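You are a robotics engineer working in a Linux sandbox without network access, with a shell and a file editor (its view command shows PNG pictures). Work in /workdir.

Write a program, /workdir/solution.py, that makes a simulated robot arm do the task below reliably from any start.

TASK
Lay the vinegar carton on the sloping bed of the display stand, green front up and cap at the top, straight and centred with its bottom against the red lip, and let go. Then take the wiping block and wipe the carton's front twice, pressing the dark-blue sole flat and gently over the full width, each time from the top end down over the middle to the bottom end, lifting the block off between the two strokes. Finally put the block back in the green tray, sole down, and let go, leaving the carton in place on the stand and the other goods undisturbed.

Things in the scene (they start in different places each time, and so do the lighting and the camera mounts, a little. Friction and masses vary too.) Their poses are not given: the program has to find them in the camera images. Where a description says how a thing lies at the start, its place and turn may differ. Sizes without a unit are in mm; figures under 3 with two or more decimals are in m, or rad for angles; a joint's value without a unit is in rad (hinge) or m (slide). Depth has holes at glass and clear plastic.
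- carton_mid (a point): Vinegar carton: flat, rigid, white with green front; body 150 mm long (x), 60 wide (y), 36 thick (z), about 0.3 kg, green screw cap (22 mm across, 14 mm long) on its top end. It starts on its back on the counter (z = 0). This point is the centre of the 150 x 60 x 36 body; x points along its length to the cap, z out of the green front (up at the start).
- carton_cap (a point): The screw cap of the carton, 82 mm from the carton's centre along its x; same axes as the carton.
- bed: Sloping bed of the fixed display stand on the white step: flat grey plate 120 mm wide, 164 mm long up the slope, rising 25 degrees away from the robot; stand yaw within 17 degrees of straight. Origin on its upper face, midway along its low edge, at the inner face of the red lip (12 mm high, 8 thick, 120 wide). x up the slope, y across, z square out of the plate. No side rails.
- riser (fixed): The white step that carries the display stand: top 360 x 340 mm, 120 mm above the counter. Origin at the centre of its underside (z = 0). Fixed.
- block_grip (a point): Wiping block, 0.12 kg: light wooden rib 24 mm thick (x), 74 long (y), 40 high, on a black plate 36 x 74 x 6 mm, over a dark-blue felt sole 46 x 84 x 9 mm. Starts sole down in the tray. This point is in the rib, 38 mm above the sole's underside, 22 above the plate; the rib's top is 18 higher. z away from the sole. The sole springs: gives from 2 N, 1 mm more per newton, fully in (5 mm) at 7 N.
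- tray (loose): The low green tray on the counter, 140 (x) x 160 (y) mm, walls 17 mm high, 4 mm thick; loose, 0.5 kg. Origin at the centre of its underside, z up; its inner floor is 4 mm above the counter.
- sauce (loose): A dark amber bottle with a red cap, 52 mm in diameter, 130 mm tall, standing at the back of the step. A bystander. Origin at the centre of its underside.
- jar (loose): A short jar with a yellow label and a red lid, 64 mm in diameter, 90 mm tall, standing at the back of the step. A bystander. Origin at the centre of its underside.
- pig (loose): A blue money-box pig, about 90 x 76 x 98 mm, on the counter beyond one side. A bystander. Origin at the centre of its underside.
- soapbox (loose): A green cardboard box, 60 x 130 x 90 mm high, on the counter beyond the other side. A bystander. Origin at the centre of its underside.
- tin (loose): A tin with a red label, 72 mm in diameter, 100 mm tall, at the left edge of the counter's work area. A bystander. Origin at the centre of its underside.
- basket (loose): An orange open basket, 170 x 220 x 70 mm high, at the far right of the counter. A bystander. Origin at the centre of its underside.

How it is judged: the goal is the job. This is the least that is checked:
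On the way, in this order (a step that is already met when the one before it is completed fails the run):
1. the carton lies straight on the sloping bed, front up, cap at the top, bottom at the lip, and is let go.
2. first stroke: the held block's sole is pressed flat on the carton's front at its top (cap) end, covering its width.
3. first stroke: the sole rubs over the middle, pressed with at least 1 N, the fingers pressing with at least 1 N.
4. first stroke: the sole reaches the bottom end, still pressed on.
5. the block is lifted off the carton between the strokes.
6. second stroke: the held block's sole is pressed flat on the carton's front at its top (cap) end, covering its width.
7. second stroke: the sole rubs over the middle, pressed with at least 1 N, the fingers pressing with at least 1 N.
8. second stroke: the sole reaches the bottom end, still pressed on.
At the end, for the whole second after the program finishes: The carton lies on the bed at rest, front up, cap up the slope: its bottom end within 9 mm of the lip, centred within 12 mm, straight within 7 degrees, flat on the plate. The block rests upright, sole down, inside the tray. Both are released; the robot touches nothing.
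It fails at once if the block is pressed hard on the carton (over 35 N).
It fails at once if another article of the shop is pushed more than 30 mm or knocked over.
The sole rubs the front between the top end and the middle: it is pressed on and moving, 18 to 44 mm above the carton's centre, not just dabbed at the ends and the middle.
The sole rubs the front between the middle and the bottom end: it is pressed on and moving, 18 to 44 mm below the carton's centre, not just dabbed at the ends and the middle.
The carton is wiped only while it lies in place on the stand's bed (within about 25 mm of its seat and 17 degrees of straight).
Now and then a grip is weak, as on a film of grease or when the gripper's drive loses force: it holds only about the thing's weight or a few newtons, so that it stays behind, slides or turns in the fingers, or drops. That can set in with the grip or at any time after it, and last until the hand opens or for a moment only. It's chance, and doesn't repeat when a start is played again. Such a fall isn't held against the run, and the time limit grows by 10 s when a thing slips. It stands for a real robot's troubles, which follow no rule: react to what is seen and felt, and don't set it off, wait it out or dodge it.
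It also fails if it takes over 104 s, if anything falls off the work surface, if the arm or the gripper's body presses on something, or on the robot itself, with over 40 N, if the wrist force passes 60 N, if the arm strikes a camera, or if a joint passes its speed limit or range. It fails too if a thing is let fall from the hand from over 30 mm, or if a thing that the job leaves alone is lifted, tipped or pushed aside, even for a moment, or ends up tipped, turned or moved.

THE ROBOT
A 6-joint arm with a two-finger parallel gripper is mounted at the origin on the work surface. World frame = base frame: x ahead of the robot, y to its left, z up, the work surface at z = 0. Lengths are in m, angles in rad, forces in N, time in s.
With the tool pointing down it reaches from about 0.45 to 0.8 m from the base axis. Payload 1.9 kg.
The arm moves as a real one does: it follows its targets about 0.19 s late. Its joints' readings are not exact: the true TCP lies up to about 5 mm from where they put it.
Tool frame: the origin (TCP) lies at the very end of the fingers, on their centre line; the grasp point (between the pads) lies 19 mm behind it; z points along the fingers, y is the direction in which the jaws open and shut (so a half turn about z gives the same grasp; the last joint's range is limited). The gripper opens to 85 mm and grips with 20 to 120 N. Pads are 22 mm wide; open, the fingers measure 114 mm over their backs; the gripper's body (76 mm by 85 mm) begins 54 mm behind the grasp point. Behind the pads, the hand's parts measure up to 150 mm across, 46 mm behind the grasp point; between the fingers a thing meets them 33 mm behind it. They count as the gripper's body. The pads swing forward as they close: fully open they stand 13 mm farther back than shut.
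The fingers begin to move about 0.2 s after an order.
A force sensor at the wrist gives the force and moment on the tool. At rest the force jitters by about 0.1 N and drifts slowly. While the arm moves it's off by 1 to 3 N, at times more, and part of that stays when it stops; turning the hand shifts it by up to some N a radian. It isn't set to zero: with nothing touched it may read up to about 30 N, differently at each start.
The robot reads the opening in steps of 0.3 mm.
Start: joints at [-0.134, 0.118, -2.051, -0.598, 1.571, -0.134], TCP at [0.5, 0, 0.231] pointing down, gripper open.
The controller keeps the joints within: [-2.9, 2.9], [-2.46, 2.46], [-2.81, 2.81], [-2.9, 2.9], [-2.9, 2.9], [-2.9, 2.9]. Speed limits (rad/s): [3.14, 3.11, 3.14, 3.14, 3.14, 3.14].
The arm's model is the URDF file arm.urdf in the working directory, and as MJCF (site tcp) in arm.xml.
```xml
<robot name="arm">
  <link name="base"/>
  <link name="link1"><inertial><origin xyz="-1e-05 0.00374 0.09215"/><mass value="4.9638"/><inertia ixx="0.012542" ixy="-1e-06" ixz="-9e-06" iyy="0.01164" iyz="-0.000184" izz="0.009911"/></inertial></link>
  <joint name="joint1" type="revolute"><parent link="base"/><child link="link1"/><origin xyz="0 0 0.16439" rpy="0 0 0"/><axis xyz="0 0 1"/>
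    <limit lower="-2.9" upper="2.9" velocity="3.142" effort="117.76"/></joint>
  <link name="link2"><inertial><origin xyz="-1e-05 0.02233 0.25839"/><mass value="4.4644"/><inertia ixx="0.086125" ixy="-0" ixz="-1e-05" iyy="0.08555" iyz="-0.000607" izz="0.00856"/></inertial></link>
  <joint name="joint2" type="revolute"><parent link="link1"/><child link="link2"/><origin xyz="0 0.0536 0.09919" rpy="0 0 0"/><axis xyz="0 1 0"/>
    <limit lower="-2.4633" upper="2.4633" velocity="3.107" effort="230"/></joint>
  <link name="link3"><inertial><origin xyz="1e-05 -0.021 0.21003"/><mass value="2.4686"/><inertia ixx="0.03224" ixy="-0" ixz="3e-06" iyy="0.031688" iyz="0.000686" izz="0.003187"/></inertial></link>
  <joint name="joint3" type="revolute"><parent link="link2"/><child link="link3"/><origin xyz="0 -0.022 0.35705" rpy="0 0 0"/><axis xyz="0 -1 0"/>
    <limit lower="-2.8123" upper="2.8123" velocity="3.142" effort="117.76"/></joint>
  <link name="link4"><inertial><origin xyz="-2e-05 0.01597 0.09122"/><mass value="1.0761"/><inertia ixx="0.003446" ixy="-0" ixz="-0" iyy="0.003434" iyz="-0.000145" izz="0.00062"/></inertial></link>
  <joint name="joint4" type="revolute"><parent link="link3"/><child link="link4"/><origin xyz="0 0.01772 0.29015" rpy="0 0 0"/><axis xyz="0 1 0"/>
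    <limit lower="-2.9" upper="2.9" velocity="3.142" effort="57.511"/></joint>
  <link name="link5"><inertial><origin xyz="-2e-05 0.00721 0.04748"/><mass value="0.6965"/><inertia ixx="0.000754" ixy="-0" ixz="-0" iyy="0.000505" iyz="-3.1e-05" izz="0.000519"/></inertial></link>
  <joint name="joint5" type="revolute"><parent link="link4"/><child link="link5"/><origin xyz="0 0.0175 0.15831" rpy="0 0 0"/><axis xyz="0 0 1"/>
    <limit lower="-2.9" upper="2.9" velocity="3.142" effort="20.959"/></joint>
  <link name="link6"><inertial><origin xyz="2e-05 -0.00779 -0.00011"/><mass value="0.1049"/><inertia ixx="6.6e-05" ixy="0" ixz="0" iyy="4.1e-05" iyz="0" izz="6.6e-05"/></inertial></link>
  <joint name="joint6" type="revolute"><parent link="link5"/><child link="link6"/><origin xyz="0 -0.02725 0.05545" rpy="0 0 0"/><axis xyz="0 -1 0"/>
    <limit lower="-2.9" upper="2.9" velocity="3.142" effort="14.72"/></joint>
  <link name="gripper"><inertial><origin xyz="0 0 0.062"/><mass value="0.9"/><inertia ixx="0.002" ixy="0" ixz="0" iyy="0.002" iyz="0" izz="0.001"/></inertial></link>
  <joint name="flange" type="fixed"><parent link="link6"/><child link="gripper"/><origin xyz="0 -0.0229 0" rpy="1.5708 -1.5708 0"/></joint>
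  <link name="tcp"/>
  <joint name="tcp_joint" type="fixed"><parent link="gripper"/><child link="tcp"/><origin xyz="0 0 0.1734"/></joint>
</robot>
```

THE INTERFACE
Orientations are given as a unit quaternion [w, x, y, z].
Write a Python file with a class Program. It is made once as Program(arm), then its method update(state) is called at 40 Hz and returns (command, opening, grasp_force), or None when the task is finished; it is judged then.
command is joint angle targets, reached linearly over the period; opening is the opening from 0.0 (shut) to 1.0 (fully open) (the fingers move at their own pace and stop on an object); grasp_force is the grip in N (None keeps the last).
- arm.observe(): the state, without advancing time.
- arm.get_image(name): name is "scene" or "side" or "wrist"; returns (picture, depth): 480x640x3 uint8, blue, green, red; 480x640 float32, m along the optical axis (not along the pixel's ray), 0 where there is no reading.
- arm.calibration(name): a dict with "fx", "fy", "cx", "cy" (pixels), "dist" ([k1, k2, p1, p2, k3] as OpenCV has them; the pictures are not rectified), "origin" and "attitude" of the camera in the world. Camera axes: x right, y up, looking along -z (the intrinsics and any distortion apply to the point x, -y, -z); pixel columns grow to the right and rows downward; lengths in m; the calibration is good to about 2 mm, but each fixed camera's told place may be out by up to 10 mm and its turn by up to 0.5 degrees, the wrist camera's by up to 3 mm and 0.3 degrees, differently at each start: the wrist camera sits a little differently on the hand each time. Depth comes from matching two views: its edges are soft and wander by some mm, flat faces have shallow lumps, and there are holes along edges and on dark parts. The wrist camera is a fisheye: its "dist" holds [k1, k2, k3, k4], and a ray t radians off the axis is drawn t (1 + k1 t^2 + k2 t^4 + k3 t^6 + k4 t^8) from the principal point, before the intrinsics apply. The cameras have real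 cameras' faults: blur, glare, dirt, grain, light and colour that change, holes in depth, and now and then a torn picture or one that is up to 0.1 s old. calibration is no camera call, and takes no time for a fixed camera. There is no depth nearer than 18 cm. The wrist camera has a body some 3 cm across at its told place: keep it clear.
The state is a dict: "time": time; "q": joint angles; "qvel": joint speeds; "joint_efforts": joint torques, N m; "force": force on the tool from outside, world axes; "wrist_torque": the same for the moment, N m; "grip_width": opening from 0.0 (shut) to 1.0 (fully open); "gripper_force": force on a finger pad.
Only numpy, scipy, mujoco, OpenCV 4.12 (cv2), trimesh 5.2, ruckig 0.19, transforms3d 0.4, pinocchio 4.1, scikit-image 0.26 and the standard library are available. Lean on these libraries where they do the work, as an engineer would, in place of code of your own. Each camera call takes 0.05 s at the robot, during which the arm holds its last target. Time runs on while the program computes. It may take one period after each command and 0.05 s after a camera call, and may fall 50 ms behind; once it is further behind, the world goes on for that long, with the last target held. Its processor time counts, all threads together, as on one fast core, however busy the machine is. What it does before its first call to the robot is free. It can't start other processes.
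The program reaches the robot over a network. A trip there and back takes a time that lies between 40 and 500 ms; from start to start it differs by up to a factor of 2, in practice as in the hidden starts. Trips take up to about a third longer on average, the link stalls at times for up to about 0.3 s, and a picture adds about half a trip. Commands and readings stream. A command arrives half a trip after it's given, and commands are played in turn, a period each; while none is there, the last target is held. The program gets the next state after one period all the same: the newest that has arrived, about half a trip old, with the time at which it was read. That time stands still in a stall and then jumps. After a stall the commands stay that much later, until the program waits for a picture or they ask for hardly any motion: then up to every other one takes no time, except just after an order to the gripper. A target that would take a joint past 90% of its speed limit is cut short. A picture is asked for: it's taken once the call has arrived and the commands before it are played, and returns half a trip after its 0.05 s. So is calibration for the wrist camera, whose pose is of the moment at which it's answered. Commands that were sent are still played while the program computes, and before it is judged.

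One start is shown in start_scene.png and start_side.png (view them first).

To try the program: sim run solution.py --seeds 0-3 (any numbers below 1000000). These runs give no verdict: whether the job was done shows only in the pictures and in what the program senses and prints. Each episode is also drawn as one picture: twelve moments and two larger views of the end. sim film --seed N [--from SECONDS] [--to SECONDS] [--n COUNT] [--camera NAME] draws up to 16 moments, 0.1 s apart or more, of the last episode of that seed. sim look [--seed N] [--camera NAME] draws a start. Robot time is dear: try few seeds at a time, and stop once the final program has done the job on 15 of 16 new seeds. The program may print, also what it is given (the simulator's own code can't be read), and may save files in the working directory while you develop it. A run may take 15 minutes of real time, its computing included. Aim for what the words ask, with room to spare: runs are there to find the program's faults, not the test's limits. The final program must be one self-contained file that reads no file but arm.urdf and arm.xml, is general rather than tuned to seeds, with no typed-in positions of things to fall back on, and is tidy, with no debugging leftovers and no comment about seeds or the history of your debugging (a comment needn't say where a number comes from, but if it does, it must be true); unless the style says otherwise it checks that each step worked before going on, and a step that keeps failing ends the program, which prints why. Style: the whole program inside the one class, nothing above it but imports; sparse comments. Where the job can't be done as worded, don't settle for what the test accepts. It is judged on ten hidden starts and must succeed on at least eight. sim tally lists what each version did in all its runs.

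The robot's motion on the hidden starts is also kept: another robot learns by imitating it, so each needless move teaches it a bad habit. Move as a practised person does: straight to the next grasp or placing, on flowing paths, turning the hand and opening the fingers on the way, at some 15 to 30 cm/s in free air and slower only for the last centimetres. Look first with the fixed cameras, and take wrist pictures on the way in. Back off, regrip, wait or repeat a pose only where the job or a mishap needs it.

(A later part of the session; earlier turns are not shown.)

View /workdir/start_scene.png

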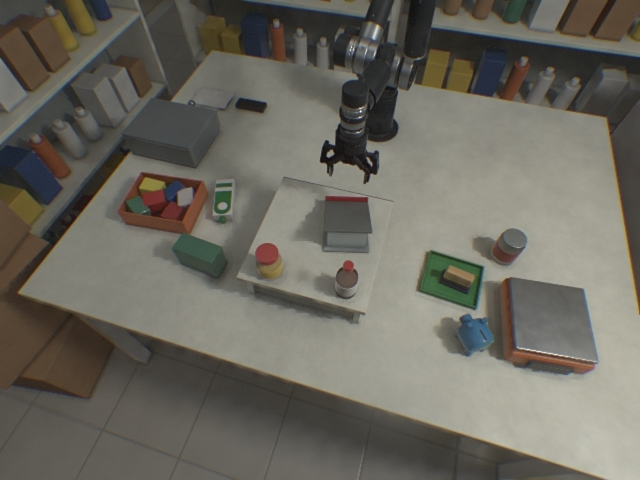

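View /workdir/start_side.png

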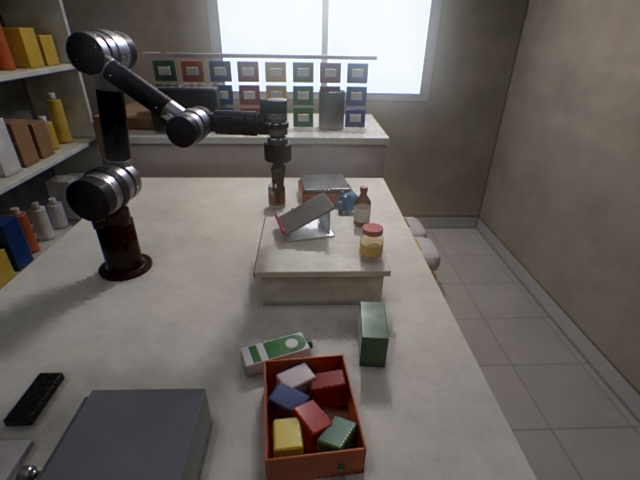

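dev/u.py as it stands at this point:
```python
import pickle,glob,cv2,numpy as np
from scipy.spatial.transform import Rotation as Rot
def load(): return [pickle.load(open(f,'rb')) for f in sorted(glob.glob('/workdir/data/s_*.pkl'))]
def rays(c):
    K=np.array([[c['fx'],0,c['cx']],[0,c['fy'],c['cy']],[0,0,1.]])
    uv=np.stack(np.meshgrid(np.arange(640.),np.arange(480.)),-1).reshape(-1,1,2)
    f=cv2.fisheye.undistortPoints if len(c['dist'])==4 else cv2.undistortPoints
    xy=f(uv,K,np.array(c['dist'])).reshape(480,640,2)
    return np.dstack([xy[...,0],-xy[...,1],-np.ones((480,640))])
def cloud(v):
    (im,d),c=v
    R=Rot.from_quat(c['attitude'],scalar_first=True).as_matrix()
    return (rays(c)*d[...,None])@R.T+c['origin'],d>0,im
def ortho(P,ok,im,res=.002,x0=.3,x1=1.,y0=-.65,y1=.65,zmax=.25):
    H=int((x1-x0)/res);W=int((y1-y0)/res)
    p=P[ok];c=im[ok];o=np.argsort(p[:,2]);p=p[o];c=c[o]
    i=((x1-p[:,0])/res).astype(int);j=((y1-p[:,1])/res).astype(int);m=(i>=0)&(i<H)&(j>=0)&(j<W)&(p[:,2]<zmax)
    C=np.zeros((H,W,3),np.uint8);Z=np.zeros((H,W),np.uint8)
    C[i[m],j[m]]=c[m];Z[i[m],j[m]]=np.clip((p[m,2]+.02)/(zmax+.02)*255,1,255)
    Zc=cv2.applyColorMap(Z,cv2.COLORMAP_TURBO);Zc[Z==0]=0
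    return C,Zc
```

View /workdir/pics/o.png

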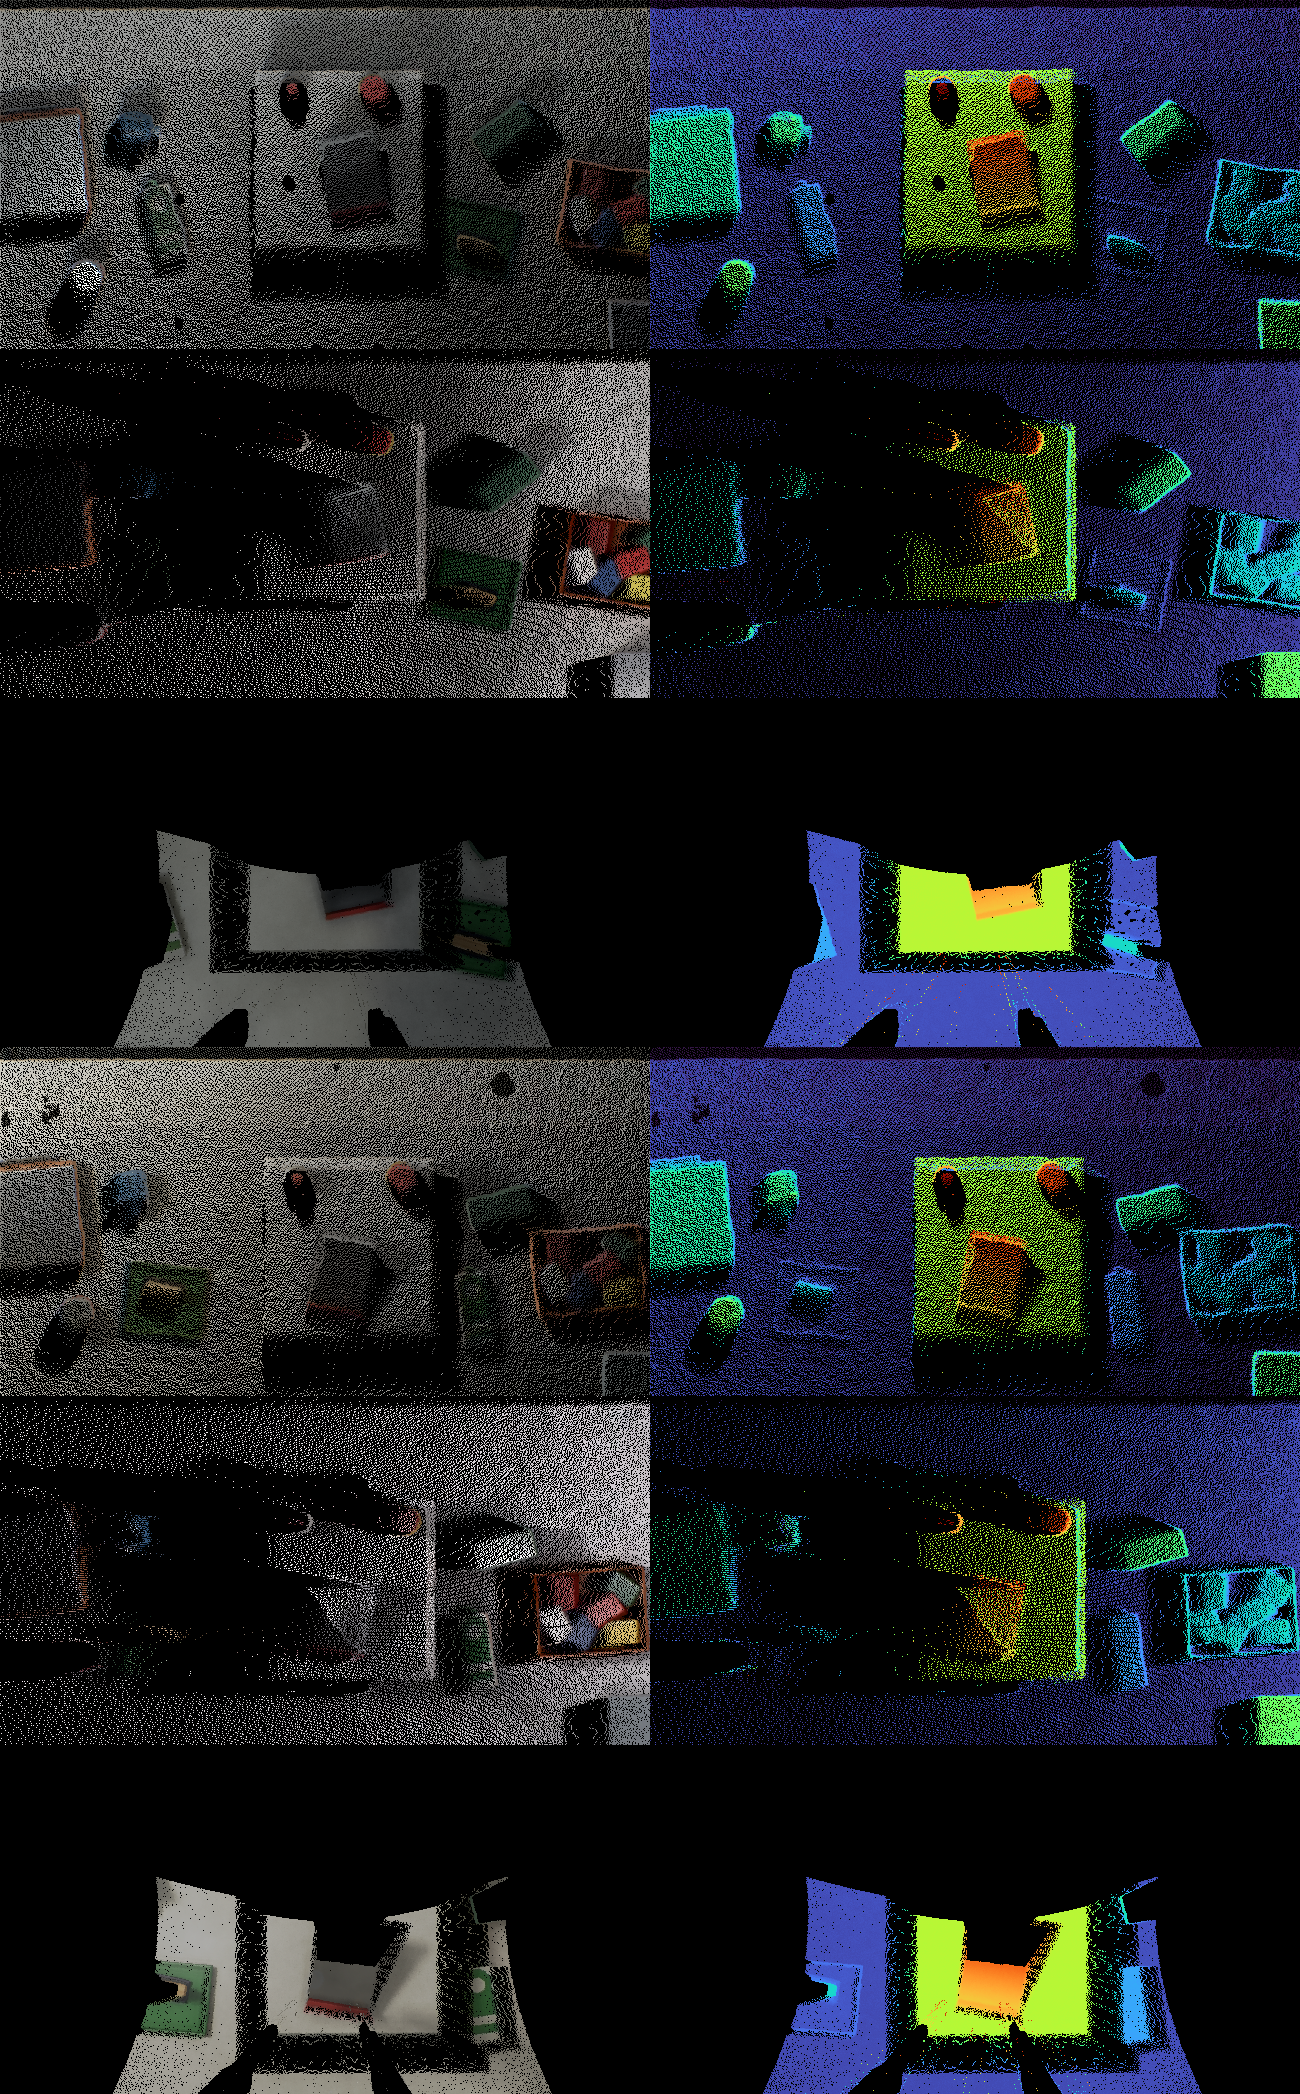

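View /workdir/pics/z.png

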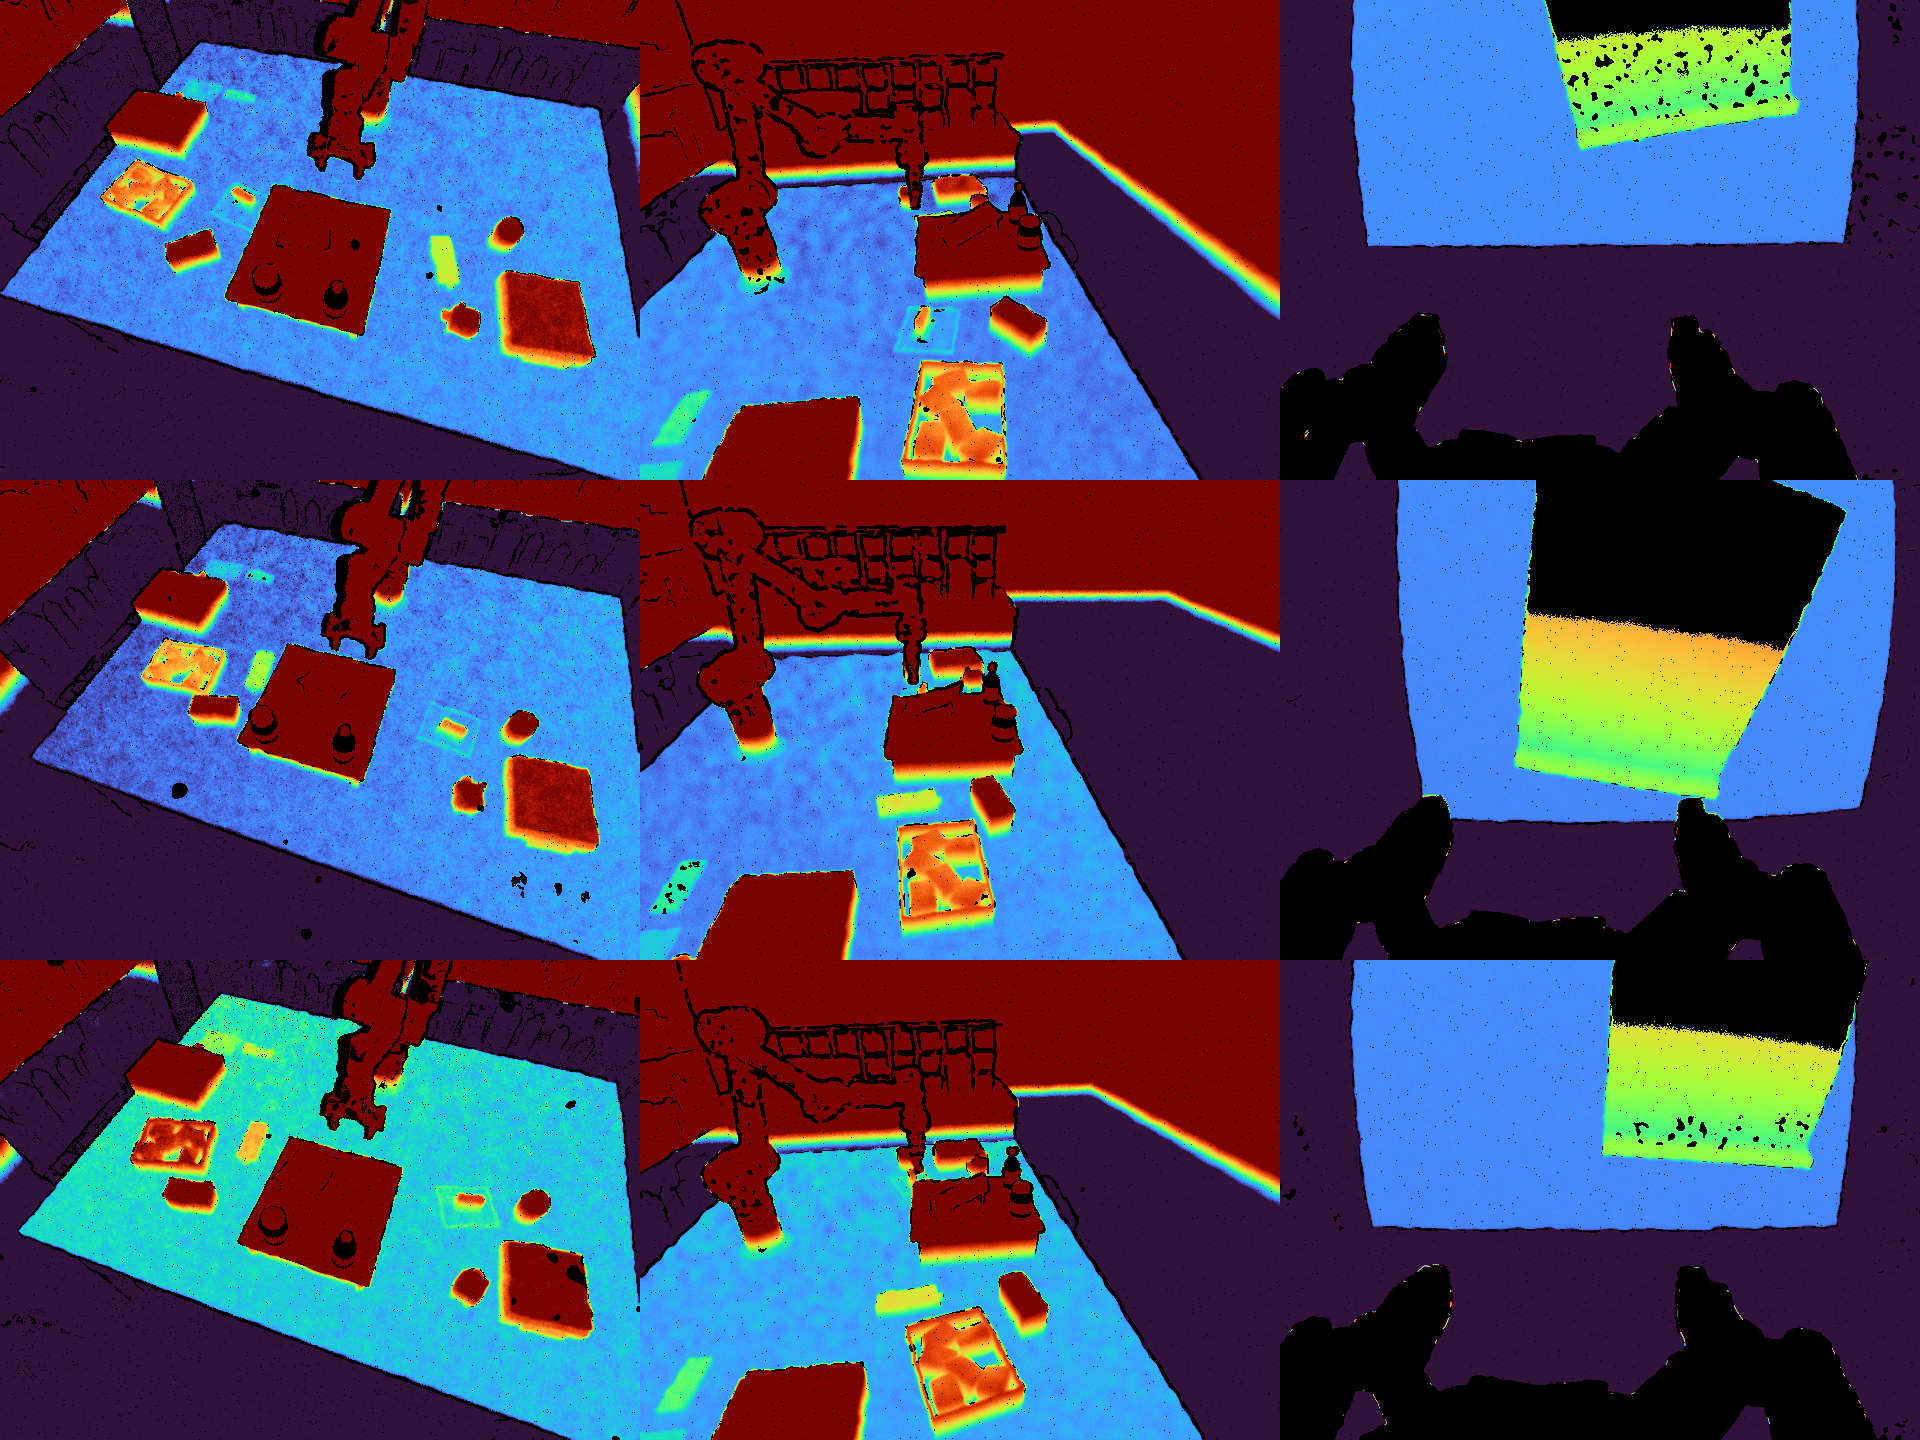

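```bash
cd /workdir/dev; cat > v3.py <<'E'
from u import *
D=load()
out=[];out2=[]
for d in D:
    P,ok,im=cloud(d['scene'])
    m=ok&(abs(P[...,2])<.03)&(P[...,0]>.2)&(P[...,0]<.95)&(abs(P[...,1])<.6)
    p=P[m]
    for t in(.03,.012,.006):
        A=np.c_[p[:,:2],np.ones(len(p))]; 
        if t==.03: w=np.linalg.lstsq(A,p[:,2],rcond=None)[0]
        k=abs(A@w-p[:,2])<t; w=np.linalg.lstsq(A[k],p[k,2],rcond=None)[0]
    z=P[...,2]-(P[...,0]*w[0]+P[...,1]*w[1]+w[2])
    wb=np.median(im[m],0)
    r=ok&(abs(z-.12)<.006)&(abs(P[...,1])<.25)&(P[...,0]>.4)
    print(w.round(4),wb,np.std((A@w-p[:,2])[k]).round(4),np.percentile(P[r][:,:2],[1,99],axis=0).round(3).T.ravel())
    n=np.clip(im/wb*160,0,255).astype(np.uint8)
    out.append(cv2.resize(n[150:330,150:520],None,fx=1.7,fy=1.7,interpolation=cv2.INTER_CUBIC))
    h=cv2.cvtColor(cv2.GaussianBlur(n,(3,3),0),cv2.COLOR_BGR2HSV)
    g=(h[...,0]>40)&(h[...,0]<90)&(h[...,1]>55)
    wd=(h[...,0]>10)&(h[...,0]<28)&(h[...,1]>55)&(h[...,2]>50)
    o=np.zeros_like(im);o[g,1]=255;o[wd,2]=255;o[ok&(abs(z-.036)<.01),0]=255
    out2.append(cv2.resize(o[150:330,150:520],None,fx=1.7,fy=1.7,interpolation=0))
for nm,o in(('a',out),('b',out2)): cv2.imwrite(f'../pics/{nm}.png',np.vstack([np.hstack(o[i:i+3]) for i in range(0,12,3)]))
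import mujoco
m=mujoco.MjModel.from_xml_path('../arm.xml');dd=mujoco.MjData(m);dd.qpos[:]=D[0]['st']['q'];mujoco.mj_kinematics(m,dd)
R=dd.site_xmat[0].reshape(3,3);print(R.round(3),dd.site_xpos)
c=D[0]['wrist'][1];print(R.T@(c['origin']-dd.site_xpos[0]),(R.T@Rot.from_quat(c['attitude'],scalar_first=True).as_matrix()).round(3))
for d in D:
    P,ok,im=cloud(d['wrist']);z=P[ok][:,2];print(np.median(z[abs(z)<.012]).round(4),np.median(z[abs(z-.12)<.012]).round(4), d['st']['time'])
E
python v3.py
```

View /workdir/pics/a.png

View /workdir/pics/b.png

```text
[ 0.0011  0.0024 -0.0023] [147. 149. 148.] 0.0024 [ 0.508  0.858 -0.191  0.136]
[-0.0062  0.0059  0.0107] [158. 168. 168.] 0.0025 [ 0.449  0.8   -0.186  0.142]
[ 0.0016 -0.0032 -0.0018] [151. 157. 162.] 0.0025 [ 0.501  0.85  -0.182  0.145]
[-0.0014  0.0076 -0.003 ] [158. 166. 170.] 0.0025 [ 0.428  0.778 -0.209  0.116]
[-0.007  -0.0008  0.0139] [153. 152. 158.] 0.0025 [ 0.475  0.824 -0.18   0.146]
[-0.0044 -0.0049  0.0119] [152. 158. 160.] 0.0025 [ 0.486  0.835 -0.188  0.137]
[-0.0047  0.0019  0.0071] [119. 121. 123.] 0.0024 [ 0.498  0.847 -0.188  0.138]
[0.003  0.0022 0.0002] [156. 160. 164.] 0.0025 [ 0.516  0.866 -0.113  0.215]
[ 0.0047 -0.0058 -0.005 ] [162. 167. 167.] 0.0025 [ 0.461  0.812 -0.146  0.179]
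[ 0.0022  0.0063 -0.0043] [156. 169. 173.] 0.0025 [ 0.446  0.798 -0.164  0.164]
[-0.0043 -0.0021  0.0021] [128. 134. 137.] 0.0025 [ 0.452  0.803 -0.122  0.205]
[ 0.0031  0.0046 -0.0004] [137. 144. 145.] 0.0025 [ 0.474  0.825 -0.149  0.178]
[[ 1.    -0.    -0.001]
 [-0.    -1.     0.   ]
 [-0.001 -0.    -1.   ]] [[4.99749544e-01 5.59724927e-05 2.30785716e-01]]
[ 0.07911196  0.0147341  -0.14305299] [[ 0.001  0.952  0.307]
 [ 1.    -0.001 -0.001]
 [-0.     0.307 -0.952]]
0.0029 0.1235 0.65
0.0048 0.1246 0.7167
0.004 0.1246 0.725
0.0016 0.1225 0.8
0.0008 0.1211 0.6417
0.002 0.1225 1.1
0.0037 0.1239 1.0333
0.0049 0.1255 0.7833
0.0041 0.1243 0.625
0.0041 0.125 0.7667
0.0024 0.1219 1.025
0.0009 0.1218 1.05
```

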